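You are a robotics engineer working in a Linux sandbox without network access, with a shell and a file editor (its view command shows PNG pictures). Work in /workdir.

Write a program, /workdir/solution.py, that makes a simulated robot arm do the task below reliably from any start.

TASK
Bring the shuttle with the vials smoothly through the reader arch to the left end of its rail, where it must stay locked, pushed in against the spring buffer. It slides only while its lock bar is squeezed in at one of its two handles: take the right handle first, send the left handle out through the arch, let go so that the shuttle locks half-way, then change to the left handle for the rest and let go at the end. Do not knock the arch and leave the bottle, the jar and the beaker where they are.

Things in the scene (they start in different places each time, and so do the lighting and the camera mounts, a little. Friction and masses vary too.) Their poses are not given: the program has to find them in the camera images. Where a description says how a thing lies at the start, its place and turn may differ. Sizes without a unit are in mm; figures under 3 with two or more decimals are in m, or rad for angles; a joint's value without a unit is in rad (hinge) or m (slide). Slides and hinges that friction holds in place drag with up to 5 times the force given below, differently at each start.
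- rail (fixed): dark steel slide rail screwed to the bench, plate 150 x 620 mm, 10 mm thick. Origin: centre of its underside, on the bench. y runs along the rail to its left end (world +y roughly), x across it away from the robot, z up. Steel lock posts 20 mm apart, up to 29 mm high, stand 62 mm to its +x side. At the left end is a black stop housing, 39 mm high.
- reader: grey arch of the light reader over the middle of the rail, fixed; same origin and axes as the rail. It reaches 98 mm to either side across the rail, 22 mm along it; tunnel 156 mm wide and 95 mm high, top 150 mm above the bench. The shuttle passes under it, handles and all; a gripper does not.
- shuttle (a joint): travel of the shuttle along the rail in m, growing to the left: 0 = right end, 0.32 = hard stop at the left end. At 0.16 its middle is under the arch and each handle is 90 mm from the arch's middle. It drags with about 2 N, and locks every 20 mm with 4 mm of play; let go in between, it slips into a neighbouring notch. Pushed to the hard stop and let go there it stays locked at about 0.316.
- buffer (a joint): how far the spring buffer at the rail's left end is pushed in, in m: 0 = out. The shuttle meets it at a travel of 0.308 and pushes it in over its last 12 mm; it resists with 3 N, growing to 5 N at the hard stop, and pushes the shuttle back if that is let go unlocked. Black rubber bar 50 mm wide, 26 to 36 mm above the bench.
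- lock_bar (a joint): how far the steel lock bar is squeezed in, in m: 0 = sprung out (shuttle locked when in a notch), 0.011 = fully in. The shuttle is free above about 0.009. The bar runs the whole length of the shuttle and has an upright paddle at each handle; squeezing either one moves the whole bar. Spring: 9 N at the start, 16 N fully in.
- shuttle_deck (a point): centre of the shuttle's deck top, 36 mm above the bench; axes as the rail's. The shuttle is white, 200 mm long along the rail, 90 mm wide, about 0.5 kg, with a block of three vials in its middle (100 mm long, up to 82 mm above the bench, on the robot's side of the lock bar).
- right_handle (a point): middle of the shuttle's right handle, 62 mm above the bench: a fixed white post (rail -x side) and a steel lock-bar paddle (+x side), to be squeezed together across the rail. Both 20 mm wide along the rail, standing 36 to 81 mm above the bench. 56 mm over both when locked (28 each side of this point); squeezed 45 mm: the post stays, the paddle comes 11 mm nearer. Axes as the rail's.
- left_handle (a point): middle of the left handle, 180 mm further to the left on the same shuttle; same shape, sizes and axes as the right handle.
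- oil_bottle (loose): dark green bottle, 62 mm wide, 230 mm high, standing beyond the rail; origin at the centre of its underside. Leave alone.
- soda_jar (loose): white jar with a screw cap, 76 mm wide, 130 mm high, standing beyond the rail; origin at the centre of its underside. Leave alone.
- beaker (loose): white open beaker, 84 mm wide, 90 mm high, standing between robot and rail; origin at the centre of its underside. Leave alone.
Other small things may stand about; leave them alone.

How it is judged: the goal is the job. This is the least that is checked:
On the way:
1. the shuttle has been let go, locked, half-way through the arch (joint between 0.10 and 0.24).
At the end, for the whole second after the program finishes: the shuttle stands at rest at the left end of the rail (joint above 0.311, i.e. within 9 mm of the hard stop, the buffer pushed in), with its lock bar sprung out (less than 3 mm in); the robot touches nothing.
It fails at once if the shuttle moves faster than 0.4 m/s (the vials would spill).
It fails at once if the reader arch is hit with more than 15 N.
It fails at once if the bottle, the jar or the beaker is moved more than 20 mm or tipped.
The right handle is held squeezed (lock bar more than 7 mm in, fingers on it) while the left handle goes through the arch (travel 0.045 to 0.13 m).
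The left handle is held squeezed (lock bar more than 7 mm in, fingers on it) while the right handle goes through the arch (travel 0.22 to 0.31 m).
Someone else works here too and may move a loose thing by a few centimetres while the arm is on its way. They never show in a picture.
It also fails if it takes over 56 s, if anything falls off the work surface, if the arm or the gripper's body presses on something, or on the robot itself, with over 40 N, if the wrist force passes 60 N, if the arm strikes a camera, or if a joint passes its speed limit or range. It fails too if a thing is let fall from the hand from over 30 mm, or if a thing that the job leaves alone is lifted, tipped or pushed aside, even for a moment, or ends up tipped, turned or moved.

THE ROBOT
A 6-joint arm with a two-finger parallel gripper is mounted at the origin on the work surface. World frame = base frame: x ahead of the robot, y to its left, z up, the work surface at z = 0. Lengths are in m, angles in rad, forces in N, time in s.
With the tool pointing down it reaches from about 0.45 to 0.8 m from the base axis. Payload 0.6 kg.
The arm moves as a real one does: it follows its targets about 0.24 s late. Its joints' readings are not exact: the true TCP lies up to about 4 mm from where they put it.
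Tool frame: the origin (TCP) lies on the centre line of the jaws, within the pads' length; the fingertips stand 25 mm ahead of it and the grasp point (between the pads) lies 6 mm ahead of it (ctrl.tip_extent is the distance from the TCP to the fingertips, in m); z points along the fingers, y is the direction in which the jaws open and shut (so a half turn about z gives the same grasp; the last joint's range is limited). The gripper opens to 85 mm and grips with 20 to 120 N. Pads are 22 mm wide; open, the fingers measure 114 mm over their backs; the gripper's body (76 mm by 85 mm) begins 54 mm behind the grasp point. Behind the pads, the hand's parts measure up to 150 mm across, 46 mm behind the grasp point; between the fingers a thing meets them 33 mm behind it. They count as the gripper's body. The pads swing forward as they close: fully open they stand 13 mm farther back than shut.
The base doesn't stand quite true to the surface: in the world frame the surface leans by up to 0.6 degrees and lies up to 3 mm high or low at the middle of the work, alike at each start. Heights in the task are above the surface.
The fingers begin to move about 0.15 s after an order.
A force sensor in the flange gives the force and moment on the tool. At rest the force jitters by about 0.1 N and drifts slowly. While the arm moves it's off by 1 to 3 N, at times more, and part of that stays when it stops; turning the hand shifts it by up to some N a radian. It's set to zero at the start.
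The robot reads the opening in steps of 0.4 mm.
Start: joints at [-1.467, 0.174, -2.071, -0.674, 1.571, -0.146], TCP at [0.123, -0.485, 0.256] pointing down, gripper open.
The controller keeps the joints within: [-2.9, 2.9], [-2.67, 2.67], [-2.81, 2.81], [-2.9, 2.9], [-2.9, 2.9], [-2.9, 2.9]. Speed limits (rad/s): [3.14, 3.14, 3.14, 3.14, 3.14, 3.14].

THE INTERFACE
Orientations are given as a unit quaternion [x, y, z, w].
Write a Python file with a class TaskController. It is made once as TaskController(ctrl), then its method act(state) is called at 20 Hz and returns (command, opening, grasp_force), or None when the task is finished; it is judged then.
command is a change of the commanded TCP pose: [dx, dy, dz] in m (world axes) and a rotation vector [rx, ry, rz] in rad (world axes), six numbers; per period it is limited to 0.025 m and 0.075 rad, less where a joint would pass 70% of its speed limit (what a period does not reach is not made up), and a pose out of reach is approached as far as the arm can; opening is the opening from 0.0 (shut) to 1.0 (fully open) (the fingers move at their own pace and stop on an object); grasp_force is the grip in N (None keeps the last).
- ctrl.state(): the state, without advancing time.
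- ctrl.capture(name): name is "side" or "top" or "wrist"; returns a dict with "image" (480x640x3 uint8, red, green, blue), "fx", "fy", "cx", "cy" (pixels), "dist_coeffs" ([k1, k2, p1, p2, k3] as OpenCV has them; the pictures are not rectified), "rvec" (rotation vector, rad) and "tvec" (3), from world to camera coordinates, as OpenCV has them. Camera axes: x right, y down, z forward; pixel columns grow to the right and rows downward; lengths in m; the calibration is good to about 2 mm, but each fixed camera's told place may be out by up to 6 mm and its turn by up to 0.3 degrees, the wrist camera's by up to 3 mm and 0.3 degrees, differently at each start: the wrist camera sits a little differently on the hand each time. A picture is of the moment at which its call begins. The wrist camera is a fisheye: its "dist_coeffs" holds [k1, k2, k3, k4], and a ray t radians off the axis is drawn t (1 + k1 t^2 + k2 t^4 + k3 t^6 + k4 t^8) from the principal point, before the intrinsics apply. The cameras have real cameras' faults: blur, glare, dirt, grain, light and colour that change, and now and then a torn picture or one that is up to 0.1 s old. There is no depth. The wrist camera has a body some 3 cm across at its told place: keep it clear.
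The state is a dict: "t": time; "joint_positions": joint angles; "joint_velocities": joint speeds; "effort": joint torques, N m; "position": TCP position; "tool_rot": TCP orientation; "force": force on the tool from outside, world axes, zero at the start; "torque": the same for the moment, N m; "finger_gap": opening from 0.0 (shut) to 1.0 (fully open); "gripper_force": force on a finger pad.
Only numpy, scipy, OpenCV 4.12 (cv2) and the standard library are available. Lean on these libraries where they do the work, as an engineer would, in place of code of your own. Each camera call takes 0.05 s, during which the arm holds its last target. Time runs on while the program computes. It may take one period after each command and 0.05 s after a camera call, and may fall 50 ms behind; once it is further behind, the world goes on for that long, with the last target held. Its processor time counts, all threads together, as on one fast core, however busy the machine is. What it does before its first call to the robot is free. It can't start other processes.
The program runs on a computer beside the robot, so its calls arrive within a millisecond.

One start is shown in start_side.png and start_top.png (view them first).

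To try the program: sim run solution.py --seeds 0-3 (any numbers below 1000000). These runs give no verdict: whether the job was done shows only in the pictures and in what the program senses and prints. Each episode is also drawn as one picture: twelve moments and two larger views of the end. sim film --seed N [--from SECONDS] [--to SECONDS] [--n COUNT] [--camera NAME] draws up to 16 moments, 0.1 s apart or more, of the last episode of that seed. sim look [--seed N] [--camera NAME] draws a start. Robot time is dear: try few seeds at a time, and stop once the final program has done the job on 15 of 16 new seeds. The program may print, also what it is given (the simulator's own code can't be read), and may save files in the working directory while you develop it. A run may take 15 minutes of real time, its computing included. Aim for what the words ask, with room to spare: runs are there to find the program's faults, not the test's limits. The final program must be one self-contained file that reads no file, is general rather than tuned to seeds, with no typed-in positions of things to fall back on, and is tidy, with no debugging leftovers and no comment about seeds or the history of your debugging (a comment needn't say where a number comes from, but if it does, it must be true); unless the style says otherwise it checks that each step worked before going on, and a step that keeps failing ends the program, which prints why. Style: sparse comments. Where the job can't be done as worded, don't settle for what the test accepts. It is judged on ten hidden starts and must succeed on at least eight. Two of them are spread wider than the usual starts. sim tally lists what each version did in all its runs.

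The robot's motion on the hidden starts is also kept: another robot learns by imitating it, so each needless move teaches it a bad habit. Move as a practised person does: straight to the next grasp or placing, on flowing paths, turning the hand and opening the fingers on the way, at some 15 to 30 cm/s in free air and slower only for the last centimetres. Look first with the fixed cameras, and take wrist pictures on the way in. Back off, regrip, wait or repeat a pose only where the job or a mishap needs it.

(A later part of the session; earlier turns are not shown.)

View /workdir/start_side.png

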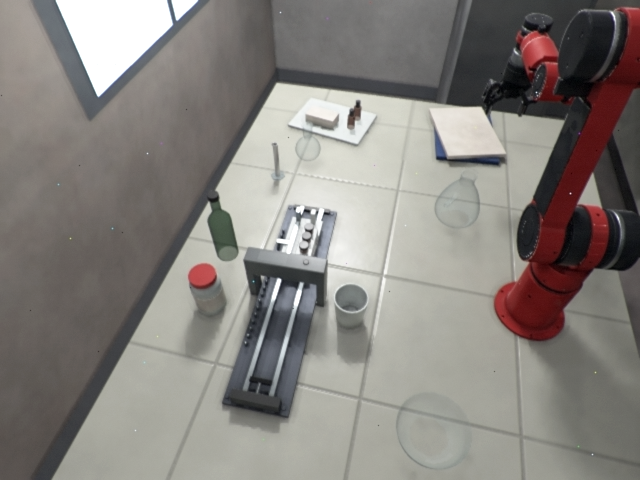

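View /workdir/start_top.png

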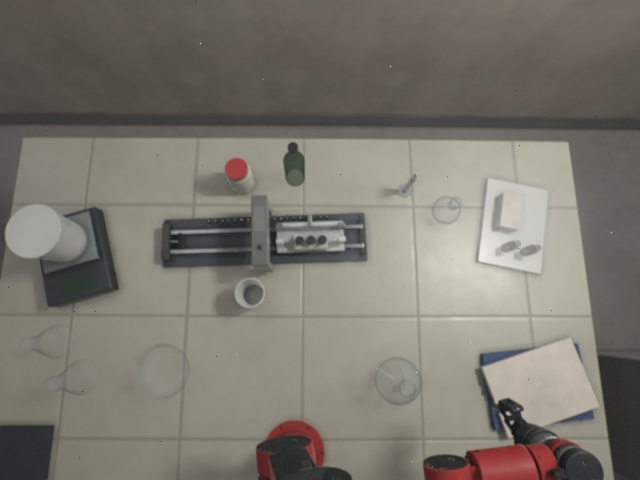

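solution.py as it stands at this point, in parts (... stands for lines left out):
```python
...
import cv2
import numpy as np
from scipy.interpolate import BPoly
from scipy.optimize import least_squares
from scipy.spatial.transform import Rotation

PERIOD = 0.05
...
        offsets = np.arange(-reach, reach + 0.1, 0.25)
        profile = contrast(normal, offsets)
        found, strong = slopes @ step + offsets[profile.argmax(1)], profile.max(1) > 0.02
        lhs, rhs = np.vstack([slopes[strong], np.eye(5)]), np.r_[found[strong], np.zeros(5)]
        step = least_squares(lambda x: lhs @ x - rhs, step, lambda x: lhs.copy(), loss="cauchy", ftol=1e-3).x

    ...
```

```bash
cd /workdir; python3 - <<'E'
s=open('solution.py').read()
a=s.index('        lhs, rhs =');b=s.index('\n    matched =')
s=s[:a]+'''        for _ in range(6):  # Cauchy-weighted edges, plain quadratic prior
            weighted = slopes.T * strong / (1 + (slopes @ step - found) ** 2)
            step = np.linalg.solve(weighted @ slopes + np.eye(5), weighted @ found)
'''+s[b:]
s=s.replace('from scipy.optimize import least_squares\n','')
open('solution.py','w').write(s)
E
python3 t.py; cat solution.py devtail.py > dev.py; sim run dev.py --seeds 1-2
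```

```bash
cd /workdir; cat > show.py <<'E'
import numpy as np,pickle,sys
np.set_printoptions(precision=1,suppress=True,linewidth=220,floatmode='fixed')
log,pics,fits=pickle.load(open(sys.argv[1],'rb'))
for p,(g,sp,q,ql,t) in zip(pics,fits):
    h=None
    if q is not None:
        y=q[4]-.16+(-.09 if q[4]<.1 else .09);h=1000*(q[:3]+y*np.array([-np.sin(q[3]),np.cos(q[3]),0]))
    print(p['name'],round(p['st']['t'],2),p['st']['position']*1000,'|',None if q is None else q*1000,h,ql,round(t,3))
if len(sys.argv)>2:
  T=log[-1]['track'];o=log[-1]['position'];pr=log[0]
  for l in log[::int(sys.argv[2])]:
    v=np.linalg.norm(l['position']-pr['position'])/max(l['t']-pr['t'],1e-6);pr=l
    print(f"{l['t']:.2f} {l['ph'][:8]:8s} v={v*100:4.1f}",T.T@(l['position']-o)*1000,T.T@(l['target']-l['position'])*1000,'F',l['load'],f"op {l['opening']*85:.1f} gap {l['finger_gap']*85:.1f} g {l['gripper_force']:.1f}")
E
f=$(ls -t d/r_* | head -1); python3 show.py $f 1
```

```text
[ 0.462  -0.03    0.      0.2094  0.03  ] [ 0.4632 -0.0282  0.0004  0.209   0.0154] (np.float64(0.98), 45, 46) 0.041259611000000085 0.02105771299999981
[ 0.467  -0.0252 -0.0001  0.2138  0.0189] (np.float64(0.94), 32, 47)
[ 0.54   -0.042   0.     -0.2094  0.03  ] [ 0.5377 -0.0428  0.0005 -0.2022 -0.0004] (np.float64(0.98), 55, 56) 0.039709597000000096 0.021350529999999868
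[ 0.5364 -0.0422  0.0006 -0.2026  0.0009] (np.float64(0.89), 29, 44)
[0.492  0.114  0.     0.1745 0.03  ] [0.4889 0.1165 0.0005 0.1713 0.0151] (np.float64(0.98), 58, 58) 0.03589041199999987 0.023802861000000064
[0.4935 0.1043 0.0004 0.169  0.0193] (np.float64(0.93), 32, 47)
[ 0.552 -0.12   0.    -0.733  0.03 ] [ 0.5479 -0.1203  0.0006 -0.741   0.0389] (np.float64(0.95), 42, 54) 0.04607444199999988 0.028139147999999947
[ 0.5381 -0.1175 -0.0003 -0.7351  0.0441] (np.float64(0.86), 34, 38)
[ 0.4632 -0.0282  0.0004  0.209   0.0154] [ 0.5065 -0.2589  0.0764]
(array([ 0.4527, -0.0289,  0.0004,  0.2111,  0.0155]), array([ 0.4964, -0.2593,  0.0764])) (np.float64(0.83), 17, 39) 0.016676206999999943
(array([ 0.4534, -0.0291,  0.0003,  0.2106,  0.0153]), array([ 0.4971, -0.2598,  0.0763])) (np.float64(0.92), 29, 33) 0.017185252999999845
(array([ 0.4533, -0.0292, -0.0002,  0.2126,  0.0154]), array([ 0.4974, -0.2597,  0.0758])) (np.float64(0.99), 30, 30) 0.01844640799999997
(array([ 0.4537, -0.0289,  0.0007,  0.2108,  0.0153]), array([ 0.4974, -0.2596,  0.0767])) (np.float64(0.87), 36, 47) 0.018397332999999794
[0.4889 0.1165 0.0005 0.1713 0.0151] [ 0.5235 -0.1159  0.0765]
(array([0.4918, 0.1063, 0.0034, 0.1788, 0.0148]), array([ 0.5283, -0.1261,  0.0794])) (np.float64(0.81), 20, 39) 0.015352437000000219
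(array([0.4927, 0.1056, 0.0028, 0.1776, 0.0156]), array([ 0.5287, -0.1261,  0.0788])) (np.float64(0.86), 24, 35) 0.01378771099999998
(array([0.4929, 0.1056, 0.0022, 0.1777, 0.0157]), array([ 0.5289, -0.126 ,  0.0782])) (np.float64(0.9), 22, 30) 0.012528797000000313
(array([0.4933, 0.1081, 0.0027, 0.1784, 0.0137]), array([ 0.5298, -0.1255,  0.0787])) (np.float64(0.94), 42, 47) 0.015720115000000145
seed 1: stopped at 11.63 s: the force at the wrist passed 60 N (11.63 s)
  peaks (forces smoothed over 0.04 s; joint_speed as a share of its limit): {'wrist_N': 60.08, 'joint_speed': 0.27}
seed 2: ran (19.4 s)
  peaks (forces smoothed over 0.04 s; joint_speed as a share of its limit): {'wrist_N': 53.71, 'joint_speed': 0.28}
  printed:
    Done: the shuttle stands at 0.315 m.
    d/r_17947_5406.pkl
seed 1 drawn, picture: /workdir/pics/film_8_1.png
seed 2 drawn, picture: /workdir/pics/film_8_2.png
2 run
```

```text
top 0.0 [ 123.0 -483.3  252.2] | [463.2 -28.2   0.4 209.0  15.4] [ 511.9 -257.7    0.4] (np.float64(0.98), 45, 46) 0.152
side 0.05 [ 123.0 -483.3  252.2] | [466.9 -25.2  -0.2 213.6  18.9] [ 515.9 -251.0   -0.2] (np.float64(0.94), 32, 47) 0.028
wrist 1.7 [ 401.4 -320.8  235.2] | [445.7 -29.5   6.5 217.7  13.3] [ 496.8 -260.7    6.5] (np.float64(0.85), 24, 32) 0.298
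wrist 1.85 [ 430.6 -302.8  224.6] | [449.3 -29.0   6.2 208.3  13.6] [ 498.1 -260.3    6.2] (np.float64(0.64), 16, 40) 0.367
wrist 2.0 [ 456.1 -287.7  211.6] | [451.3 -28.6  -0.7 216.3  15.5] [ 501.6 -257.7   -0.7] (np.float64(0.8), 18, 40) 0.067
wrist 2.15 [ 476.9 -275.2  195.2] | [452.2 -28.9  -0.5 214.5  16.2] [ 501.9 -257.3   -0.5] (np.float64(0.77), 13, 39) 0.154
wrist 2.3 [ 491.7 -266.2  177.1] | [452.7 -29.2  -0.1 213.5  15.7] [ 502.3 -258.1   -0.1] (np.float64(0.83), 21, 39) 0.051
wrist 2.45 [ 500.9 -260.7  159.5] | [453.4 -29.3  -0.5 211.9  15.9] [ 502.6 -258.2   -0.5] (np.float64(0.85), 27, 36) 0.051
wrist 2.6 [ 501.7 -258.9  139.2] | [453.6 -29.3  -0.9 211.3  15.9] [ 502.7 -258.1   -0.9] (np.float64(0.9), 30, 33) 0.072
wrist 2.75 [ 499.8 -257.8  118.7] | [453.5 -29.4  -0.7 211.9  15.9] [ 502.8 -258.2   -0.7] (np.float64(0.96), 30, 30) 0.016
wrist 9.25 [439.7   8.9 196.6] | [454.9 -28.7   0.6 213.0 157.8] [436.3  57.2   0.6] (np.float64(0.95), 32, 32) 0.02
wrist 9.4 [434.5  29.0 182.7] | [455.0 -28.6   1.0 212.4 157.6] [436.6  57.0   1.0] (np.float64(0.93), 19, 21) 0.023
wrist 9.55 [431.7  42.2 166.9] | [455.1 -28.6   1.2 212.1 157.5] [436.7  56.9   1.2] (np.float64(0.9), 19, 20) 0.019
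wrist 9.7 [430.3  50.0 151.4] | [455.3 -28.6   2.2 214.1 156.8] [436.9  56.3   2.2] (np.float64(0.9), 15, 15) 0.015
wrist 9.85 [430.9  54.0 133.3] | [455.6 -28.5   2.1 214.4 157.1] [437.0  56.6   2.1] (np.float64(0.89), 13, 15) 0.012
wrist 18.05 [394.9 224.3 152.0] | [456.9 -28.2   2.8 213.3 314.8] [405.0 211.1   2.8] (np.float64(0.8), 31, 33) 0.027
0.00 approach v= 0.0 [-414.2 -634.8  100.3] [ 1.3 -1.1  3.8] F [0.0 0.0 0.0] op 85.0 gap 85.2 g 0.0
0.15 approach v= 0.0 [-414.2 -634.8  100.3] [4.6 0.0 3.7] F [-0.1 -0.0 -0.0] op 85.0 gap 85.2 g 0.0
0.20 approach v= 0.0 [-414.2 -634.9  100.3] [9.6 1.7 3.7] F [-0.2 -0.1 -0.3] op 85.0 gap 85.2 g 0.0
0.25 approach v= 0.2 [-414.1 -634.8  100.3] [16.2  3.9  3.7] F [-0.3 -0.5 -0.0] op 85.0 gap 85.2 g 0.0
0.30 approach v= 1.9 [-413.3 -634.7  100.7] [23.6  6.5  3.3] F [-0.8 -0.1 -0.7] op 85.0 gap 85.2 g 0.0
0.35 approach v= 4.5 [-411.3 -634.6  101.8] [31.6  9.8  2.2] F [-1.2 -0.7 -0.3] op 85.0 gap 85.2 g 0.0
0.40 approach v= 6.9 [-408.1 -633.9  102.7] [40.0 12.9  1.3] F [-1.3 -0.4 -0.1] op 85.0 gap 85.2 g 0.0
0.45 approach v=10.0 [-403.3 -632.4  103.1] [48.1 15.7  0.8] F [-0.8 -0.7 -0.5] op 85.0 gap 85.2 g 0.0
0.50 approach v=13.2 [-397.1 -630.3  103.3] [54.6 17.9  0.5] F [-1.2 -0.9 -0.1] op 85.0 gap 85.2 g 0.0
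0.55 approach v=16.3 [-389.3 -627.9  103.5] [59.6 19.7  0.2] F [-0.7  0.0  0.5] op 85.0 gap 85.2 g 0.0
0.60 approach v=19.3 [-380.1 -625.0  103.7] [63.2 21.1 -0.2] F [-1.2 -0.1 -0.2] op 85.0 gap 85.2 g 0.0
0.65 approach v=21.7 [-369.7 -621.7  103.8] [65.7 22.1 -0.5] F [-1.4  0.7  0.1] op 85.0 gap 85.2 g 0.0
0.70 approach v=23.5 [-358.6 -618.1  103.8] [67.3 22.7 -0.7] F [ 0.6 -0.0  0.4] op 85.0 gap 85.2 g 0.0
0.75 approach v=24.7 [-346.8 -614.3  103.7] [68.3 23.2 -1.1] F [-0.1 -1.0 -0.5] op 85.0 gap 85.2 g 0.0
0.80 approach v=25.5 [-334.7 -610.4  103.6] [69.0 23.5 -1.4] F [-0.8 -0.2  1.4] op 85.0 gap 85.2 g 0.0
0.85 approach v=26.0 [-322.3 -606.4  103.5] [69.5 23.8 -1.8] F [-0.4 -0.2  0.2] op 85.0 gap 85.2 g 0.0
0.90 approach v=26.3 [-309.8 -602.2  103.3] [69.7 23.9 -2.3] F [-0.1 -1.3  0.3] op 85.0 gap 85.2 g 0.0
0.95 approach v=26.6 [-297.2 -598.1  103.1] [69.9 24.0 -2.8] F [-0.5 -0.0  0.5] op 85.0 gap 85.2 g 0.0
1.00 approach v=26.7 [-284.5 -593.9  102.7] [70.0 24.1 -3.3] F [-0.2  0.2  0.8] op 85.0 gap 85.2 g 0.0
1.05 approach v=26.7 [-271.9 -589.5  102.6] [70.2 24.0 -4.2] F [-0.3 -0.7  0.1] op 85.0 gap 85.2 g 0.0
1.10 approach v=26.9 [-259.1 -585.5  102.6] [70.1 24.2 -5.4] F [-0.1 -0.9  0.8] op 85.0 gap 85.2 g 0.0
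1.15 approach v=26.9 [-246.5 -580.9  101.8] [70.3 23.9 -6.0] F [-0.8 -0.9  1.6] op 85.0 gap 85.2 g 0.0
1.20 approach v=27.1 [-233.9 -576.2  100.5] [70.3 23.4 -6.3] F [-1.3  0.0 -0.4] op 85.0 gap 85.2 g 0.0
1.25 approach v=26.8 [-221.2 -571.9   99.6] [70.4 23.4 -7.2] F [-0.5 -0.6 -0.7] op 85.0 gap 85.2 g 0.0
1.30 approach v=26.8 [-208.4 -567.8   98.8] [70.3 23.5 -8.5] F [-0.5 -1.7 -0.2] op 85.0 gap 85.2 g 0.0
1.35 approach v=26.8 [-195.7 -563.6   97.7] [70.2 23.5 -9.8] F [-1.4 -0.4 -1.1] op 85.0 gap 85.2 g 0.0
1.40 approach v=26.9 [-183.1 -559.4   96.4] [ 70.0  23.4 -11.2] F [ 0.3 -1.5 -1.3] op 85.0 gap 85.2 g 0.0
1.45 approach v=26.9 [-170.4 -555.1   94.8] [ 69.8  23.3 -12.8] F [-0.1 -0.1 -1.2] op 85.0 gap 85.2 g 0.0
1.50 approach v=26.9 [-157.8 -550.9   93.1] [ 69.1  23.1 -14.6] F [ 0.2 -1.2 -0.8] op 85.0 gap 85.2 g 0.0
1.55 approach v=26.9 [-145.1 -546.7   91.1] [ 67.8  22.7 -16.4] F [ 0.1  0.0 -0.7] op 85.0 gap 85.2 g 0.0
1.60 approach v=26.9 [-132.6 -542.6   88.8] [ 66.0  22.1 -18.2] F [ 0.2  0.7 -0.2] op 85.0 gap 85.2 g 0.0
1.65 approach v=26.7 [-120.1 -538.4   86.1] [ 63.6  21.3 -20.1] F [-0.4 -0.1  0.1] op 85.0 gap 85.2 g 0.0
1.70 approach v=26.4 [-108.0 -534.3   83.2] [ 69.6  23.3 -27.1] F [-0.2 -0.8 -0.5] op 85.0 gap 85.2 g 0.0
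1.80 approach v=25.3 [ -84.9 -526.5   76.3] [ 54.5  18.0 -25.7] F [ 0.4 -0.2 -0.1] op 85.0 gap 85.2 g 0.0
1.85 approach v=21.3 [ -75.6 -522.9   72.6] [ 58.7  19.0 -33.8] F [-0.3  0.3 -0.7] op 85.0 gap 85.2 g 0.0
1.95 approach v=22.4 [ -55.6 -516.8   64.6] [ 44.3  14.7 -32.0] F [-0.6  0.3  0.2] op 85.0 gap 85.2 g 0.0
2.00 approach v=20.3 [ -47.5 -513.4   59.6] [ 45.0  14.3 -39.5] F [-1.2  1.4 -0.5] op 85.0 gap 85.2 g 0.0
2.10 approach v=20.2 [ -30.9 -508.3   49.3] [ 31.7  10.3 -35.3] F [ 1.1 -0.2 -0.1] op 85.0 gap 85.2 g 0.0
2.15 approach v=18.3 [ -24.6 -505.6   43.2] [ 30.0   9.1 -40.8] F [-0.6 -0.0 -0.5] op 85.0 gap 85.2 g 0.0
2.25 approach v=17.3 [ -12.4 -501.9   31.6] [ 19.4   6.0 -34.4] F [-0.6 -0.4  0.7] op 85.0 gap 85.2 g 0.0
2.30 approach v=15.9 [  -8.2 -499.9   25.1] [  9.8   5.6 -44.5] F [ 0.5 -0.0 -0.1] op 85.0 gap 85.2 g 0.0
2.40 approach v=14.2 [  -0.4 -497.7   13.5] [  1.2   3.7 -40.2] F [-0.1  0.1  0.8] op 85.0 gap 85.2 g 0.0
2.45 approach v=13.1 [   2.0 -496.4    7.5] [ -2.8   2.5 -47.2] F [-0.4  0.4 -0.8] op 85.0 gap 85.2 g 0.0
2.55 approach v=12.4 [   4.2 -496.2   -4.7] [ -5.4   2.3 -40.9] F [-0.3 -0.6  1.4] op 85.0 gap 85.2 g 0.0
2.60 approach v=16.5 [   3.1 -494.8  -12.8] [ -4.6   0.9 -42.9] F [-0.1 -0.1 -0.0] op 85.0 gap 85.2 g 0.0
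2.70 approach v=13.7 [   2.4 -494.2  -26.5] [ -3.9   0.2 -33.5] F [-0.2 -0.9  0.6] op 85.0 gap 85.2 g 0.0
2.75 approach v=13.7 [   1.5 -493.4  -33.2] [ -3.1  -0.7 -33.7] F [ 0.0  1.0 -1.1] op 85.0 gap 85.2 g 0.0
2.85 approach v=11.4 [   1.2 -493.4  -44.6] [ -2.8  -0.7 -25.2] F [-0.5  0.1 -0.1] op 85.0 gap 85.2 g 0.0
2.90 approach v=11.0 [   0.6 -493.0  -50.0] [ -2.2  -1.0 -22.1] F [-0.8  0.9 -0.8] op 85.0 gap 85.2 g 0.0
2.95 approach v= 8.8 [   0.6 -493.1  -54.4] [ -2.2  -1.0 -19.5] F [-0.1 -0.5  0.3] op 85.0 gap 85.2 g 0.0
3.00 approach v= 8.3 [   0.5 -493.3  -58.6] [ -2.1  -0.8 -16.6] F [ 0.2 -0.7  0.7] op 85.0 gap 85.2 g 0.0
3.05 approach v= 8.2 [   0.1 -493.3  -62.7] [ -1.6  -0.8 -13.4] F [-0.3 -1.1  0.3] op 85.0 gap 85.2 g 0.0
3.10 approach v= 7.0 [  -0.4 -493.3  -66.1] [ -1.2  -0.8 -10.2] F [ 0.2 -0.1 -0.4] op 85.0 gap 85.2 g 0.0
3.15 approach v= 5.5 [  -0.6 -493.4  -68.9] [-1.0 -0.7 -7.7] F [ 0.6 -0.5  0.4] op 85.0 gap 85.2 g 0.0
3.20 approach v= 4.2 [  -0.8 -493.5  -70.9] [-0.8 -0.6 -5.6] F [-0.3 -0.5  0.4] op 85.0 gap 85.2 g 0.0
3.25 approach v= 3.1 [  -0.9 -493.6  -72.5] [-0.7 -0.4 -4.0] F [-0.1 -0.5  0.3] op 85.0 gap 85.2 g 0.0
3.30 squeeze  v= 2.3 [  -1.0 -493.7  -73.6] [-0.6 -0.4 -2.9] F [0.0 0.0 0.0] op 78.2 gap 85.2 g 0.0
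3.35 squeeze  v= 1.5 [  -1.0 -493.8  -74.4] [-0.5 -0.3 -2.2] F [ 0.3 -0.0  0.2] op 71.4 gap 85.2 g 0.0
3.40 squeeze  v= 1.0 [  -1.1 -493.8  -74.9] [-0.5 -0.2 -1.7] F [ 0.2  0.3 -0.0] op 64.6 gap 85.2 g 0.0
3.45 squeeze  v= 0.6 [  -1.1 -493.9  -75.2] [-0.5 -0.2 -1.4] F [-0.1  0.4 -0.1] op 57.8 gap 85.2 g 0.0
3.50 squeeze  v= 0.4 [  -1.1 -493.9  -75.4] [-0.5 -0.2 -1.2] F [0.2 0.1 0.1] op 56.1 gap 79.5 g 0.0
3.55 squeeze  v= 0.4 [  -1.2 -493.9  -75.6] [-0.4 -0.2 -1.0] F [0.2 0.1 0.1] op 54.4 gap 73.0 g 0.0
3.60 squeeze  v= 6.5 [   1.6 -493.8  -74.0] [-3.1 -0.3 -2.6] F [10.3 -0.0 -0.8] op 52.7 gap 66.3 g 4.5
3.65 squeeze  v= 4.1 [   3.1 -494.0  -72.6] [-4.6 -0.1 -4.0] F [9.9 1.9 4.9] op 51.0 gap 59.1 g 5.0
3.70 squeeze  v= 1.9 [   3.8 -494.2  -72.0] [-5.2  0.1 -4.5] F [10.3  1.6  5.8] op 49.3 gap 56.3 g 5.4
3.75 squeeze  v= 1.1 [   4.3 -494.3  -71.6] [-5.5  0.2 -4.8] F [10.2  2.4  6.0] op 47.6 gap 54.5 g 5.5
3.80 squeeze  v= 1.0 [   4.7 -494.3  -71.3] [-5.8  0.3 -5.1] F [11.1  2.6  7.3] op 45.9 gap 52.7 g 5.7
3.85 squeeze  v= 0.6 [   4.6 -494.6  -71.1] [-5.7  0.5 -5.3] F [8.8 3.1 8.9] op 44.2 gap 51.3 g 7.5
3.90 squeeze  v= 2.2 [   3.9 -495.4  -71.0] [-4.9  1.3 -5.4] F [ 5.7  3.3 12.3] op 42.5 gap 49.5 g 9.6
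3.95 squeeze  v= 2.1 [   3.2 -496.2  -70.8] [-4.3  2.1 -5.5] F [ 2.3  3.2 15.4] op 40.8 gap 48.1 g 12.4
4.00 squeeze  v= 1.9 [   2.5 -496.8  -70.6] [-3.6  2.7 -5.7] F [-1.0  3.7 17.8] op 39.1 gap 46.3 g 15.3
4.05 squeeze  v= 2.2 [   1.8 -497.6  -70.4] [-2.8  3.5 -5.8] F [-3.5  2.1 18.9] op 37.4 gap 44.5 g 17.4
4.10 squeeze  v= 1.3 [   1.4 -498.1  -70.2] [-2.5  4.1 -5.9] F [-5.3  2.3 21.1] op 35.7 gap 43.5 g 38.2
4.15 squeeze  v= 0.1 [   1.4 -498.2  -70.2] [-2.6  4.1 -5.8] F [-4.9  1.0 19.2] op 34.0 gap 43.5 g 38.1
4.20 squeeze  v= 0.0 [   1.4 -498.2  -70.2] [-2.6  4.1 -5.7] F [-4.4  1.3 19.3] op 34.0 gap 43.5 g 37.8
4.25 squeeze  v= 0.0 [   1.4 -498.2  -70.1] [-2.6  4.1 -5.6] F [-4.3  0.8 18.5] op 34.0 gap 43.5 g 37.9
4.30 squeeze  v= 0.0 [   1.4 -498.2  -70.1] [-2.6  4.1 -5.6] F [-3.6  0.3 18.2] op 34.0 gap 43.5 g 37.9
4.35 squeeze  v= 0.0 [   1.4 -498.1  -70.1] [-2.6  4.1 -5.5] F [-3.2 -0.0 17.4] op 34.0 gap 43.5 g 38.0
4.40 squeeze  v= 0.0 [   1.4 -498.1  -70.1] [-2.6  4.1 -5.4] F [-2.6 -0.3 16.6] op 34.0 gap 43.5 g 38.1
4.45 squeeze  v= 0.0 [   1.4 -498.1  -70.1] [-2.6  4.1 -5.4] F [-2.1 -0.7 16.1] op 34.0 gap 43.5 g 38.2
4.50 squeeze  v= 0.0 [   1.4 -498.1  -70.1] [-2.6  4.1 -5.3] F [-1.5 -0.8 15.4] op 34.0 gap 43.5 g 38.4
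4.55 squeeze  v= 0.0 [   1.4 -498.1  -70.1] [-2.6  4.1 -5.3] F [-1.0 -1.5 14.6] op 34.0 gap 43.5 g 38.5
4.60 squeeze  v= 0.0 [   1.4 -498.1  -70.1] [-2.6  4.1 -5.2] F [-0.7 -1.9 13.9] op 34.0 gap 43.5 g 38.6
4.65 squeeze  v= 0.1 [   1.4 -498.1  -70.1] [-2.6  4.0 -5.1] F [-0.3 -2.2 13.5] op 34.0 gap 43.5 g 38.6
4.70 squeeze  v= 0.1 [   1.4 -498.0  -70.1] [-2.6  4.0 -5.1] F [-0.5 -2.0 13.5] op 34.0 gap 43.5 g 38.6
4.75 squeeze  v= 0.1 [   1.4 -498.0  -70.1] [-2.6  3.9 -5.0] F [-0.3 -1.9 13.0] op 34.0 gap 43.5 g 38.7
4.80 squeeze  v= 0.1 [   1.4 -497.9  -70.1] [-2.6  3.9 -5.0] F [ 0.0 -2.0 12.7] op 34.0 gap 43.5 g 38.7
4.85 squeeze  v= 0.1 [   1.4 -497.9  -70.1] [-2.6  3.8 -4.9] F [ 0.2 -1.9 12.3] op 34.0 gap 43.5 g 38.8
4.90 squeeze  v= 0.1 [   1.4 -497.8  -70.1] [-2.6  3.8 -4.9] F [ 0.1 -1.9 12.1] op 34.0 gap 43.5 g 38.8
4.95 squeeze  v= 0.1 [   1.4 -497.8  -70.1] [-2.6  3.7 -4.8] F [ 0.2 -1.9 11.9] op 34.0 gap 43.5 g 38.8
5.00 squeeze  v= 0.1 [   1.4 -497.7  -70.1] [-2.6  3.7 -4.8] F [ 0.4 -1.9 11.5] op 34.0 gap 43.5 g 38.9
5.05 squeeze  v= 0.1 [   1.4 -497.7  -70.1] [-2.6  3.6 -4.8] F [ 0.3 -1.9 11.5] op 34.0 gap 43.5 g 38.9
5.10 squeeze  v= 0.1 [   1.4 -497.7  -70.1] [-2.6  3.6 -4.7] F [ 0.7 -2.1 11.1] op 34.0 gap 43.5 g 38.9
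5.15 squeeze  v= 0.1 [   1.4 -497.6  -70.1] [-2.6  3.6 -4.7] F [ 0.6 -2.1 10.9] op 34.0 gap 43.5 g 39.0
5.20 squeeze  v= 0.1 [   1.4 -497.6  -70.1] [-2.6  3.5 -4.6] F [ 0.8 -1.8 10.6] op 34.0 gap 43.5 g 39.0
5.25 squeeze  v= 0.1 [   1.4 -497.5  -70.1] [-2.6  3.5 -4.6] F [ 0.8 -1.9 10.6] op 34.0 gap 43.5 g 39.0
5.30 slide_ha v= 0.1 [   1.4 -497.5  -70.1] [-2.6  4.1 -4.5] F [ 0.9 -1.9 10.3] op 34.0 gap 43.5 g 39.1
5.35 slide_ha v= 0.1 [   1.4 -497.5  -70.1] [-2.6  5.3 -4.5] F [ 0.9 -1.9 10.3] op 34.0 gap 43.5 g 39.1
5.40 slide_ha v= 0.1 [   1.3 -497.4  -70.0] [-2.6  7.1 -4.5] F [ 0.9 -1.9 10.0] op 34.0 gap 43.5 g 39.1
5.45 slide_ha v= 0.1 [   1.3 -497.4  -70.0] [-2.6  9.6 -4.4] F [ 1.2 -2.1  9.4] op 34.0 gap 43.5 g 39.2
5.50 slide_ha v= 0.3 [   1.3 -497.2  -70.0] [-2.5 12.6 -4.4] F [ 1.4 -2.4  8.5] op 34.0 gap 43.5 g 39.3
5.55 slide_ha v= 1.3 [   1.3 -496.6  -70.0] [-2.5 15.7 -4.4] F [ 1.8 -2.7  8.2] op 34.0 gap 43.5 g 39.4
5.60 slide_ha v= 2.4 [   1.3 -495.4  -70.0] [-2.5 18.8 -4.4] F [ 2.0 -2.1  8.1] op 34.0 gap 43.5 g 39.4
5.65 slide_ha v= 3.4 [   1.3 -493.7  -70.0] [-2.5 22.1 -4.4] F [ 2.2 -2.5  7.4] op 34.0 gap 43.5 g 39.4
5.70 slide_ha v= 4.5 [   1.3 -491.4  -70.0] [-2.5 25.5 -4.3] F [ 2.5 -3.2  7.8] op 34.0 gap 43.5 g 39.4
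5.75 slide_ha v= 5.7 [   1.4 -488.6  -70.0] [-2.6 28.9 -4.3] F [ 2.2 -3.6  7.3] op 34.0 gap 43.5 g 39.5
5.80 slide_ha v= 6.8 [   1.4 -485.2  -70.0] [-2.6 32.4 -4.3] F [ 2.1 -3.2  7.3] op 34.0 gap 43.5 g 39.5
5.85 slide_ha v= 8.0 [   1.4 -481.2  -70.0] [-2.6 35.4 -4.3] F [ 1.5 -3.8  7.3] op 34.0 gap 43.5 g 39.5
5.90 slide_ha v= 9.2 [   1.4 -476.6  -69.9] [-2.6 37.8 -4.3] F [ 1.6 -3.7  7.4] op 34.0 gap 43.5 g 39.5
5.95 slide_ha v=10.4 [   1.4 -471.4  -69.9] [-2.6 39.5 -4.3] F [ 1.2 -3.3  6.8] op 34.0 gap 43.5 g 39.6
6.00 slide_ha v=11.5 [   1.5 -465.6  -69.9] [-2.7 40.8 -4.3] F [ 0.9 -3.5  7.4] op 34.0 gap 43.5 g 39.7
6.05 slide_ha v=12.3 [   1.5 -459.4  -69.9] [-2.7 41.6 -4.3] F [-0.3 -2.7  8.8] op 34.0 gap 43.5 g 39.8
6.10 slide_ha v=12.9 [   1.6 -453.0  -69.9] [-2.7 42.2 -4.3] F [ 0.1 -2.9  7.7] op 34.0 gap 43.5 g 39.9
6.15 slide_ha v=13.2 [   1.6 -446.4  -69.8] [-2.8 42.6 -4.3] F [ 0.2 -2.3  8.1] op 34.0 gap 43.5 g 40.0
6.20 slide_ha v=13.5 [   1.6 -439.6  -69.8] [-2.8 42.8 -4.3] F [ 0.4 -2.9  8.2] op 34.0 gap 43.5 g 40.1
6.25 slide_ha v=13.7 [   1.7 -432.8  -69.8] [-2.9 42.4 -4.2] F [-0.7 -4.0  8.8] op 34.0 gap 43.5 g 40.2
6.30 slide_ha v=13.8 [   1.7 -425.9  -69.8] [-2.9 41.4 -4.2] F [ 0.2 -3.9  8.6] op 34.0 gap 43.5 g 40.2
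6.35 slide_ha v=13.8 [   1.7 -419.0  -69.7] [-2.9 40.0 -4.2] F [-0.9 -1.7  9.0] op 34.0 gap 43.5 g 40.3
6.40 slide_ha v=13.7 [   1.8 -412.1  -69.7] [-3.0 38.0 -4.2] F [-1.7 -3.2  9.0] op 34.0 gap 43.5 g 40.4
6.45 slide_ha v=13.3 [   1.8 -405.5  -69.7] [-3.0 35.8 -4.2] F [-1.0 -2.9 10.0] op 34.0 gap 43.5 g 40.4
6.50 slide_ha v=12.7 [   1.8 -399.1  -69.6] [-3.0 33.4 -4.2] F [-1.5 -3.3  9.6] op 34.0 gap 43.5 g 40.5
6.55 slide_ha v=12.0 [   1.9 -393.1  -69.6] [-3.1 30.8 -4.2] F [-0.6 -2.9  9.3] op 34.0 gap 43.5 g 40.4
6.60 slide_ha v=11.2 [   1.9 -387.5  -69.6] [-3.1 28.2 -4.2] F [-2.0 -3.4  9.3] op 34.0 gap 43.5 g 40.4
6.65 slide_ha v=10.3 [   1.9 -382.3  -69.6] [-3.1 25.4 -4.2] F [-1.5 -2.9  8.7] op 34.0 gap 43.5 g 40.4
6.70 slide_ha v= 9.4 [   1.9 -377.6  -69.5] [-3.1 22.6 -4.2] F [-0.4 -2.4  8.7] op 34.0 gap 43.5 g 40.4
6.75 slide_ha v= 8.5 [   2.0 -373.4  -69.5] [-3.2 19.8 -4.1] F [ 0.1 -2.2  9.4] op 34.0 gap 43.5 g 40.3
< truncated lines 143-219 >
...   3.3 -172.3  -72.1] [-3.0 -0.3 -2.5] F [10.0 -0.3 -2.3] op 52.7 gap 66.3 g 4.4
10.90 squeeze  v= 4.0 [   4.8 -172.3  -70.7] [-4.4 -0.3 -3.8] F [9.7 0.9 6.0] op 51.0 gap 59.1 g 4.9
10.95 squeeze  v= 2.3 [   5.8 -172.3  -70.2] [-5.3 -0.3 -4.3] F [10.8  1.0  6.0] op 49.3 gap 56.3 g 5.3
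11.00 squeeze  v= 1.1 [   6.2 -172.3  -69.8] [-5.6 -0.3 -4.7] F [10.9  0.7  4.8] op 47.6 gap 54.5 g 5.4
11.05 squeeze  v= 1.1 [   6.6 -172.3  -69.5] [-5.9 -0.3 -5.0] F [11.4  1.2  6.0] op 45.9 gap 52.7 g 5.6
11.10 squeeze  v= 0.7 [   6.3 -172.4  -69.3] [-5.6 -0.2 -5.1] F [ 6.8  0.7 11.5] op 44.2 gap 51.3 g 7.7
11.15 squeeze  v= 1.3 [   5.8 -172.8  -69.3] [-5.0  0.2 -5.0] F [-2.9  2.6 24.2] op 42.5 gap 49.5 g 14.1
11.20 squeeze  v= 1.7 [   5.1 -173.3  -69.2] [-4.5  0.8 -5.0] F [-10.5   2.5  34.2] op 40.8 gap 48.1 g 19.0
11.25 squeeze  v= 1.6 [   4.5 -173.8  -69.1] [-4.0  1.2 -4.9] F [-17.8   2.3  41.7] op 39.1 gap 46.3 g 23.8
11.30 squeeze  v= 1.6 [   3.8 -174.1  -68.9] [-3.5  1.5 -4.8] F [-23.7   2.0  48.8] op 37.4 gap 44.9 g 27.8
11.35 squeeze  v= 0.9 [   3.4 -174.3  -68.7] [-3.3  1.7 -4.7] F [-26.9   1.1  51.0] op 35.7 gap 43.8 g 39.4
11.40 squeeze  v= 0.1 [   3.3 -174.3  -68.7] [-3.5  1.7 -4.5] F [-23.5   0.1  46.7] op 34.0 gap 43.8 g 38.2
11.45 squeeze  v= 0.1 [   3.3 -174.3  -68.7] [-3.6  1.7 -4.4] F [-20.5  -0.9  42.4] op 34.0 gap 43.8 g 36.8
11.50 squeeze  v= 0.1 [   3.3 -174.3  -68.7] [-3.8  1.7 -4.2] F [-18.1  -1.7  38.7] op 34.0 gap 43.8 g 35.8
11.55 squeeze  v= 0.1 [   3.2 -174.3  -68.6] [-3.9  1.7 -4.1] F [-15.7  -2.0  35.5] op 34.0 gap 43.8 g 35.5
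11.60 squeeze  v= 0.1 [   3.2 -174.3  -68.6] [-4.0  1.7 -3.9] F [-13.6  -2.6  31.9] op 34.0 gap 43.8 g 36.0
11.65 squeeze  v= 0.1 [   3.2 -174.2  -68.6] [-4.1  1.7 -3.8] F [-11.5  -2.9  28.9] op 34.0 gap 43.8 g 36.5
11.70 squeeze  v= 0.2 [   3.1 -174.1  -68.5] [-4.1  1.6 -3.8] F [-9.3 -2.7 25.7] op 34.0 gap 43.8 g 36.9
11.75 squeeze  v= 0.2 [   3.1 -174.0  -68.5] [-4.1  1.5 -3.7] F [-7.1 -2.8 23.1] op 34.0 gap 43.5 g 37.3
11.80 squeeze  v= 0.3 [   3.1 -173.9  -68.5] [-4.1  1.3 -3.6] F [-5.7 -2.5 20.8] op 34.0 gap 43.5 g 37.6
11.85 squeeze  v= 0.2 [   3.1 -173.8  -68.5] [-4.1  1.2 -3.6] F [-3.9 -2.9 18.6] op 34.0 gap 43.5 g 38.0
11.90 squeeze  v= 0.2 [   3.0 -173.7  -68.4] [-4.1  1.1 -3.5] F [-2.8 -2.8 16.7] op 34.0 gap 43.5 g 38.2
11.95 squeeze  v= 0.2 [   3.0 -173.6  -68.4] [-4.1  1.0 -3.5] F [-1.5 -2.8 15.2] op 34.0 gap 43.5 g 38.5
12.00 squeeze  v= 0.2 [   3.0 -173.5  -68.4] [-4.1  1.0 -3.4] F [-0.4 -2.8 13.4] op 34.0 gap 43.5 g 38.7
12.05 squeeze  v= 0.1 [   3.0 -173.5  -68.4] [-4.1  0.9 -3.4] F [ 0.4 -2.9 12.1] op 34.0 gap 43.5 g 38.9
12.10 squeeze  v= 0.1 [   3.0 -173.4  -68.4] [-4.1  0.8 -3.3] F [ 1.1 -2.8 10.8] op 34.0 gap 43.5 g 39.0
12.15 squeeze  v= 0.1 [   3.0 -173.4  -68.4] [-4.1  0.8 -3.3] F [ 1.6 -2.6 10.0] op 34.0 gap 43.5 g 39.2
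12.20 squeeze  v= 0.1 [   3.0 -173.3  -68.4] [-4.1  0.8 -3.3] F [ 1.9 -2.7  9.1] op 34.0 gap 43.5 g 39.3
12.25 squeeze  v= 0.1 [   3.0 -173.3  -68.3] [-4.0  0.7 -3.3] F [ 2.6 -2.8  8.3] op 34.0 gap 43.5 g 39.4
12.30 squeeze  v= 0.1 [   3.0 -173.3  -68.3] [-4.0  0.7 -3.2] F [ 2.9 -2.7  7.7] op 34.0 gap 43.5 g 39.5
12.35 squeeze  v= 0.1 [   3.0 -173.2  -68.3] [-4.0  0.7 -3.2] F [ 3.4 -2.9  7.1] op 34.0 gap 43.5 g 39.5
12.40 squeeze  v= 0.1 [   3.0 -173.2  -68.3] [-4.0  0.6 -3.2] F [ 3.6 -2.8  6.7] op 34.0 gap 43.5 g 39.6
12.45 squeeze  v= 0.0 [   3.0 -173.2  -68.3] [-4.0  0.6 -3.2] F [ 3.8 -2.8  6.1] op 34.0 gap 43.5 g 39.7
12.50 squeeze  v= 0.0 [   3.0 -173.2  -68.3] [-4.0  0.6 -3.2] F [ 4.0 -3.0  5.6] op 34.0 gap 43.5 g 39.7
12.55 slide_ho v= 0.0 [   3.0 -173.2  -68.3] [-3.9  1.2 -3.2] F [ 4.2 -3.0  5.3] op 34.0 gap 43.5 g 39.8
12.60 slide_ho v= 0.0 [   3.0 -173.1  -68.3] [-3.9  2.4 -3.1] F [ 4.3 -2.9  4.9] op 34.0 gap 43.5 g 39.8
12.65 slide_ho v= 0.0 [   3.0 -173.1  -68.3] [-3.9  4.3 -3.1] F [ 4.6 -2.9  4.8] op 34.0 gap 43.5 g 39.9
12.70 slide_ho v= 0.1 [   3.0 -173.1  -68.3] [-3.8  6.8 -3.1] F [ 4.6 -3.2  5.9] op 34.0 gap 43.5 g 40.0
12.75 slide_ho v= 0.1 [   3.0 -173.0  -68.3] [-3.8  9.8 -3.1] F [ 5.0 -3.3  5.4] op 34.0 gap 43.5 g 40.0
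12.80 slide_ho v= 1.2 [   3.0 -172.4  -68.3] [-3.8 13.0 -3.1] F [ 4.7 -3.1  5.3] op 34.0 gap 43.5 g 40.1
12.85 slide_ho v= 2.4 [   3.0 -171.3  -68.3] [-3.8 16.2 -3.1] F [ 4.3 -2.8  6.1] op 34.0 gap 43.5 g 40.2
12.90 slide_ho v= 3.3 [   3.0 -169.6  -68.3] [-3.8 19.5 -3.1] F [ 4.0 -3.2  5.6] op 34.0 gap 43.5 g 40.3
12.95 slide_ho v= 4.5 [   3.0 -167.4  -68.3] [-3.8 22.9 -3.0] F [ 4.3 -4.1  6.5] op 34.0 gap 43.5 g 40.5
13.00 slide_ho v= 5.7 [   3.0 -164.5  -68.3] [-3.8 26.3 -3.0] F [ 3.7 -3.9  6.7] op 34.0 gap 43.5 g 40.6
13.05 slide_ho v= 6.8 [   3.1 -161.1  -68.3] [-3.8 29.8 -3.0] F [ 4.0 -3.4  7.2] op 34.0 gap 43.5 g 40.8
13.10 slide_ho v= 8.1 [   3.1 -157.1  -68.2] [-3.8 32.8 -3.0] F [ 3.7 -3.7  7.6] op 34.0 gap 43.5 g 40.9
13.15 slide_ho v= 9.3 [   3.1 -152.4  -68.2] [-3.8 35.1 -3.0] F [ 3.3 -4.2  8.3] op 34.0 gap 43.5 g 41.0
13.20 slide_ho v=10.5 [   3.2 -147.2  -68.2] [-3.8 36.9 -3.0] F [ 2.5 -4.2  7.9] op 34.0 gap 43.5 g 41.1
13.25 slide_ho v=11.6 [   3.2 -141.4  -68.2] [-3.9 38.0 -3.0] F [ 2.3 -2.8  9.3] op 34.0 gap 43.5 g 41.3
13.30 slide_ho v=12.4 [   3.2 -135.1  -68.1] [-3.9 38.8 -3.0] F [ 2.0 -2.9  8.8] op 34.0 gap 43.5 g 41.1
13.35 slide_ho v=13.1 [   3.2 -128.6  -68.1] [-3.9 39.3 -3.0] F [ 3.6 -3.8  6.4] op 34.0 gap 43.5 g 40.7
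13.40 slide_ho v=13.4 [   3.3 -121.9  -68.0] [-3.9 39.6 -3.1] F [ 4.7 -4.0  6.6] op 34.0 gap 43.5 g 40.3
13.45 slide_ho v=13.6 [   3.3 -115.1  -68.0] [-3.9 39.8 -3.1] F [ 3.8 -3.5  7.1] op 34.0 gap 43.5 g 40.3
13.50 slide_ho v=13.7 [   3.3 -108.2  -67.9] [-3.9 39.9 -3.1] F [ 4.6 -3.9  7.4] op 34.0 gap 43.5 g 40.3
13.55 slide_ho v=13.8 [   3.4 -101.3  -67.9] [-4.0 39.9 -3.1] F [ 4.0 -3.3  7.3] op 34.0 gap 43.5 g 40.4
13.60 slide_ho v=13.9 [  3.4 -94.4 -67.8] [-4.0 39.3 -3.1] F [ 3.6 -4.3  7.6] op 34.0 gap 43.5 g 40.4
13.65 slide_ho v=14.0 [  3.5 -87.4 -67.8] [-4.0 38.1 -3.1] F [ 4.5 -4.0  8.6] op 34.0 gap 43.5 g 40.4
13.70 slide_ho v=13.9 [  3.5 -80.4 -67.7] [-4.0 36.5 -3.2] F [ 3.6 -4.4  8.1] op 34.0 gap 43.5 g 40.4
13.75 slide_ho v=13.7 [  3.5 -73.6 -67.7] [-4.0 34.5 -3.2] F [ 4.3 -3.9  7.8] op 34.0 gap 43.5 g 40.4
13.80 slide_ho v=13.3 [  3.6 -66.9 -67.6] [-4.1 32.2 -3.2] F [ 4.0 -3.9  8.6] op 34.0 gap 43.5 g 40.4
13.85 slide_ho v=12.7 [  3.6 -60.6 -67.6] [-4.1 29.8 -3.2] F [ 4.4 -4.1  8.0] op 34.0 gap 43.5 g 40.3
13.90 slide_ho v=11.9 [  3.6 -54.6 -67.6] [-4.1 27.1 -3.2] F [ 5.1 -3.0  8.7] op 34.0 gap 43.5 g 40.2
13.95 slide_ho v=11.1 [  3.7 -49.1 -67.5] [-4.1 24.5 -3.2] F [ 4.9 -2.7  7.9] op 34.0 gap 43.5 g 40.0
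14.00 slide_ho v=10.2 [  3.7 -44.0 -67.5] [-4.1 21.7 -3.3] F [ 4.6 -3.4  7.1] op 34.0 gap 43.5 g 39.9
14.05 slide_ho v= 9.2 [  3.7 -39.4 -67.4] [-4.0 19.0 -3.3] F [ 6.2 -2.8  6.8] op 34.0 gap 43.5 g 39.8
14.10 slide_ho v= 8.3 [  3.7 -35.3 -67.4] [-4.0 16.2 -3.3] F [ 6.9 -3.3  6.1] op 34.0 gap 43.5 g 39.7
14.15 slide_ho v= 7.3 [  3.7 -31.7 -67.4] [-4.0 13.4 -3.3] F [ 7.3 -3.1  5.8] op 34.0 gap 43.5 g 39.8
14.20 slide_ho v= 6.3 [  3.8 -28.5 -67.3] [-3.9 10.6 -3.3] F [ 6.6 -2.9  5.1] op 34.0 gap 43.5 g 39.8
14.25 slide_ho v= 5.3 [  3.8 -25.9 -67.3] [-3.9  8.4 -3.3] F [ 7.1 -2.7  4.4] op 34.0 gap 43.5 g 39.9
14.30 slide_ho v= 4.3 [  3.8 -23.7 -67.3] [-3.9  6.8 -3.3] F [ 7.5 -2.0  4.3] op 34.0 gap 43.5 g 39.9
14.35 slide_ho v= 2.8 [  3.8 -22.3 -67.3] [-3.8  5.9 -3.3] F [ 6.5 -4.2  4.8] op 34.0 gap 43.5 g 40.1
14.40 slide_ho v= 0.5 [  3.8 -22.0 -67.3] [-3.8  6.1 -3.3] F [ 5.4 -7.0  6.7] op 34.0 gap 43.5 g 40.8
14.45 slide_ho v= 2.2 [  3.8 -21.0 -67.3] [-3.8  5.5 -3.3] F [ 5.6 -5.8  6.3] op 34.0 gap 43.5 g 40.7
14.50 slide_ho v= 1.6 [  3.8 -20.1 -67.3] [-3.8  5.2 -3.2] F [ 5.3 -6.4  6.4] op 34.0 gap 43.5 g 40.8
14.55 slide_ho v= 1.1 [  3.8 -19.6 -67.3] [-3.7  5.1 -3.2] F [ 4.7 -6.5  6.7] op 34.0 gap 43.5 g 40.9
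14.60 slide_ho v= 1.3 [  3.8 -18.9 -67.3] [-3.7  5.0 -3.2] F [ 4.9 -6.0  7.5] op 34.0 gap 43.5 g 41.0
14.65 slide_ho v= 1.1 [  3.9 -18.4 -67.3] [-3.7  4.9 -3.2] F [ 4.8 -6.5  7.9] op 34.0 gap 43.5 g 41.1
14.70 slide_ho v= 1.1 [  3.9 -17.8 -67.3] [-3.7  4.9 -3.1] F [ 4.5 -6.8  8.0] op 34.0 gap 43.5 g 41.2
14.75 slide_ho v= 1.1 [  3.9 -17.3 -67.3] [-3.7  4.9 -3.1] F [ 4.5 -6.9  8.1] op 34.0 gap 43.5 g 41.3
14.80 slide_ho v= 1.0 [  3.9 -16.8 -67.3] [-3.7  4.9 -3.1] F [ 3.6 -6.8  8.1] op 34.0 gap 43.5 g 41.4
14.85 slide_ho v= 1.0 [  3.9 -16.3 -67.3] [-3.6  4.9 -3.0] F [ 3.6 -6.9  8.4] op 34.0 gap 43.5 g 41.5
14.90 slide_ho v= 1.0 [  3.9 -15.8 -67.3] [-3.6  4.9 -3.0] F [ 3.5 -7.0  9.0] op 34.0 gap 43.5 g 41.6
14.95 slide_ho v= 0.9 [  3.9 -15.3 -67.3] [-3.6  4.9 -3.0] F [ 3.2 -7.1  9.1] op 34.0 gap 43.5 g 41.6
15.00 slide_ho v= 1.0 [  3.9 -14.8 -67.3] [-3.6  4.9 -2.9] F [ 3.1 -6.9  9.4] op 34.0 gap 43.5 g 41.7
15.05 slide_ho v= 0.9 [  3.9 -14.4 -67.3] [-3.6  4.9 -2.9] F [ 3.4 -7.0  9.0] op 34.0 gap 43.5 g 41.6
15.10 slide_ho v= 0.9 [  3.9 -13.9 -67.3] [-3.6  5.0 -2.9] F [ 2.9 -6.5  8.7] op 34.0 gap 43.5 g 41.6
15.15 slide_ho v= 0.9 [  3.9 -13.4 -67.3] [-3.6  5.0 -2.9] F [ 3.2 -7.0  8.7] op 34.0 gap 43.5 g 41.6
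15.20 slide_ho v= 0.9 [  3.9 -13.0 -67.3] [-3.6  5.1 -2.8] F [ 3.5 -7.0  8.1] op 34.0 gap 43.5 g 41.6
15.25 slide_ho v= 0.9 [  3.9 -12.5 -67.3] [-3.6  5.1 -2.8] F [ 3.5 -7.3  7.7] op 34.0 gap 43.5 g 41.5
15.30 slide_ho v= 0.9 [  3.9 -12.1 -67.3] [-3.6  5.1 -2.8] F [ 3.8 -7.4  7.7] op 34.0 gap 43.5 g 41.5
15.35 slide_ho v= 0.9 [  3.9 -11.6 -67.3] [-3.5  5.2 -2.8] F [ 3.8 -7.3  7.4] op 34.0 gap 43.5 g 41.5
15.40 slide_ho v= 0.9 [  3.9 -11.1 -67.3] [-3.5  5.2 -2.7] F [ 4.2 -7.7  7.7] op 34.0 gap 43.5 g 41.5
15.45 slide_ho v= 0.9 [  3.9 -10.7 -67.3] [-3.5  5.2 -2.7] F [ 4.3 -7.9  7.7] op 34.0 gap 43.5 g 41.5
15.50 slide_ho v= 0.6 [  3.9 -10.4 -67.3] [-3.5  5.5 -2.7] F [ 4.0 -8.5  8.0] op 34.0 gap 43.5 g 41.4
15.55 slide_ho v= 0.1 [  3.9 -10.4 -67.3] [-3.5  5.9 -2.6] F [  3.6 -10.0   8.5] op 34.0 gap 43.5 g 41.6
15.60 slide_ho v= 0.1 [  3.9 -10.3 -67.3] [-3.5  6.4 -2.6] F [  2.9 -11.4   8.8] op 34.0 gap 43.5 g 41.8
15.65 slide_ho v= 0.1 [  3.9 -10.3 -67.3] [-3.5  6.9 -2.5] F [  2.6 -12.6   9.9] op 34.0 gap 43.5 g 42.0
15.70 slide_ho v= 0.1 [  3.9 -10.3 -67.3] [-3.5  7.3 -2.5] F [  2.3 -14.5  10.6] op 34.0 gap 43.5 g 42.1
15.75 slide_ho v= 0.1 [  3.9 -10.2 -67.3] [-3.5  7.8 -2.4] F [  1.5 -15.4  11.1] op 34.0 gap 43.5 g 42.1
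15.80 slide_ho v= 0.1 [  4.0 -10.2 -67.3] [-3.5  8.3 -2.4] F [  1.3 -16.0  11.8] op 34.0 gap 43.5 g 42.1
15.85 slide_ho v= 0.1 [  4.0 -10.2 -67.3] [-3.5  8.7 -2.3] F [  0.9 -17.2  11.9] op 34.0 gap 43.5 g 42.0
15.90 slide_ho v= 0.1 [  4.0 -10.1 -67.3] [-3.5  9.2 -2.3] F [  1.1 -18.4  12.0] op 34.0 gap 43.5 g 42.0
15.95 slide_ho v= 0.1 [  4.0 -10.1 -67.3] [-3.5  9.7 -2.2] F [  1.0 -19.8  12.1] op 34.0 gap 43.5 g 41.9
16.00 slide_ho v= 0.1 [  4.0 -10.1 -67.3] [-3.5  9.6 -2.2] F [  0.7 -20.9  12.2] op 34.0 gap 43.5 g 41.8
16.05 slide_ho v= 0.1 [  4.0 -10.0 -67.3] [-3.5  9.6 -2.1] F [  0.6 -22.0  12.5] op 34.0 gap 43.5 g 41.8
16.10 slide_ho v= 0.1 [  4.0 -10.0 -67.3] [-3.5  9.6 -2.0] F [  0.4 -22.9  12.9] op 34.0 gap 43.5 g 41.7
16.15 slide_ho v= 0.1 [  4.0 -10.0 -67.3] [-3.5  9.5 -2.0] F [  0.4 -23.9  12.7] op 34.0 gap 43.5 g 41.7
16.20 slide_ho v= 0.0 [  4.0  -9.9 -67.3] [-3.5  9.5 -1.9] F [  0.6 -24.3  12.6] op 34.0 gap 43.5 g 41.6
16.25 slide_ho v= 0.0 [  4.0  -9.9 -67.3] [-3.5  9.5 -1.9] F [  0.9 -25.0  12.2] op 34.0 gap 43.5 g 41.6
16.30 slide_ho v= 0.0 [  4.0  -9.9 -67.3] [-3.5  9.5 -1.8] F [  1.1 -25.1  11.9] op 34.0 gap 43.5 g 41.4
16.35 slide_ho v= 0.0 [  3.9  -9.9 -67.3] [-3.5  9.5 -1.8] F [  1.6 -25.0  11.3] op 34.0 gap 43.5 g 41.3
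16.40 slide_ho v= 0.0 [  3.9  -9.9 -67.3] [-3.5  9.5 -1.8] F [  1.8 -25.1  10.9] op 34.0 gap 43.5 g 41.2
16.45 slide_ho v= 0.0 [  3.9  -9.9 -67.3] [-3.5  9.5 -1.7] F [  2.0 -25.1  10.1] op 34.0 gap 43.5 g 41.1
16.50 slide_ho v= 0.0 [  3.9  -9.9 -67.3] [-3.5  9.5 -1.7] F [  2.6 -25.1   9.5] op 34.0 gap 43.5 g 41.0
16.55 slide_ho v= 0.0 [  3.9  -9.9 -67.3] [-3.5  9.5 -1.7] F [  2.9 -25.1   9.0] op 34.0 gap 43.5 g 40.9
16.60 let_go   v= 0.0 [  3.9  -9.9 -67.3] [-3.5  9.5 -1.7] F [  3.0 -25.0   8.5] op 85.0 gap 43.5 g 40.8
16.65 let_go   v= 0.0 [  3.9  -9.9 -67.3] [-3.5  9.5 -1.7] F [  3.2 -24.9   8.0] op 85.0 gap 43.5 g 40.7
16.70 let_go   v= 0.0 [  3.9  -9.9 -67.3] [-3.5  9.5 -1.7] F [  3.6 -24.6   7.6] op 85.0 gap 43.5 g 40.6
16.75 let_go   v= 0.0 [  3.9  -9.9 -67.3] [-3.5  9.5 -1.7] F [  3.7 -24.7   7.2] op 85.0 gap 43.5 g 40.6
16.80 let_go   v= 7.3 [  4.7  -6.3 -67.3] [-4.2  5.9 -1.7] F [ 14.9 -10.7  -5.2] op 85.0 gap 49.2 g 7.0
16.85 let_go   v= 4.3 [  3.6  -4.5 -67.5] [-3.1  4.1 -1.5] F [11.7 -7.8 -5.5] op 85.0 gap 56.7 g 6.0
16.90 let_go   v= 3.2 [  2.6  -4.1 -68.6] [-2.1  3.7 -0.3] F [10.5 -6.9 -6.6] op 85.0 gap 63.8 g 5.3
16.95 let_go   v= 2.8 [  2.1  -2.8 -68.6] [-1.6  2.4 -0.4] F [ 8.9 -4.4 -6.0] op 85.0 gap 70.6 g 4.3
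17.00 withdraw v= 5.8 [  0.5  -0.4 -68.9] [-0.0 -0.0  1.7] F [-0.3  0.9 -0.4] op 85.0 gap 77.3 g 0.0
17.05 withdraw v= 2.0 [ -0.2  -0.4 -69.6] [ 0.7 -0.1  5.8] F [-0.0 -0.3 -0.8] op 85.0 gap 83.7 g 0.0
17.10 withdraw v= 0.9 [  0.0  -0.3 -69.2] [ 0.5 -0.2 10.8] F [0.5 0.3 0.0] op 85.0 gap 84.8 g 0.0
17.15 withdraw v= 0.7 [ -0.3  -0.1 -69.1] [ 0.7 -0.4 17.7] F [-0.2  0.4 -0.5] op 85.0 gap 85.2 g 0.0
17.20 withdraw v= 1.6 [ -0.8  -0.2 -68.6] [ 1.3 -0.2 25.9] F [-0.4 -0.1 -1.3] op 85.0 gap 85.2 g 0.0
17.25 withdraw v= 4.3 [ -0.8  -0.1 -66.4] [ 1.3 -0.3 33.6] F [ 0.4  0.1 -1.0] op 85.0 gap 85.2 g 0.0
17.30 withdraw v= 6.8 [ -0.9  -0.2 -63.0] [ 1.4 -0.3 38.7] F [ 0.0  0.0 -0.7] op 85.0 gap 85.2 g 0.0
17.35 withdraw v= 9.6 [ -0.9  -0.2 -58.2] [ 1.4 -0.3 41.2] F [ 0.0  1.3 -1.1] op 85.0 gap 85.2 g 0.0
17.40 withdraw v=12.5 [ -0.8  -0.1 -52.0] [ 1.2 -0.3 41.0] F [ 0.0  0.3 -1.0] op 85.0 gap 85.2 g 0.0
17.45 withdraw v=14.6 [ -0.4  -0.1 -44.7] [ 0.9 -0.3 38.4] F [ 0.6  0.4 -1.7] op 85.0 gap 85.2 g 0.0
17.50 withdraw v=15.4 [ -0.1  -0.0 -37.0] [ 0.6 -0.4 34.2] F [ 0.3 -0.5 -1.0] op 85.0 gap 85.2 g 0.0
17.55 withdraw v=14.9 [  0.1   0.1 -29.5] [ 0.3 -0.5 29.0] F [0.4 0.2 0.2] op 85.0 gap 85.2 g 0.0
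17.60 withdraw v=13.7 [  0.2   0.1 -22.7] [ 0.3 -0.5 23.2] F [ 0.9 -0.4  1.0] op 85.0 gap 85.2 g 0.0
17.65 withdraw v=12.0 [  0.2   0.1 -16.7] [ 0.3 -0.5 17.7] F [-0.1 -0.3  0.6] op 85.0 gap 85.2 g 0.0
17.70 withdraw v=10.1 [  0.2   0.1 -11.6] [ 0.3 -0.5 12.6] F [ 0.1 -0.5 -0.3] op 85.0 gap 85.2 g 0.0
17.75 withdraw v= 7.9 [ 0.1  0.1 -7.7] [ 0.4 -0.5  8.7] F [-0.4 -0.2 -1.1] op 85.0 gap 85.2 g 0.0
17.80 withdraw v= 5.8 [-0.1  0.1 -4.8] [ 0.6 -0.5  5.8] F [-0.5 -0.4  0.4] op 85.0 gap 85.2 g 0.0
17.85 withdraw v= 3.9 [-0.1  0.1 -2.8] [ 0.6 -0.5  3.9] F [-0.1  0.0  0.3] op 85.0 gap 85.2 g 0.0
17.90 withdraw v= 2.5 [-0.1  0.0 -1.6] [ 0.6 -0.4  2.6] F [-0.4 -0.1 -0.2] op 85.0 gap 85.2 g 0.0
17.95 withdraw v= 1.5 [-0.1  0.0 -0.8] [ 0.6 -0.4  1.9] F [-0.2 -0.1 -0.4] op 85.0 gap 85.2 g 0.0
18.00 withdraw v= 1.0 [-0.1 -0.0 -0.3] [ 0.5 -0.4  1.4] F [ 0.1 -0.1 -0.3] op 85.0 gap 85.2 g 0.0
18.05 job      v= 0.7 [0.0 0.0 0.0] [ 0.5 -0.4  1.0] F [ 0.2 -0.2 -0.1] op 85.0 gap 85.2 g 0.0
```

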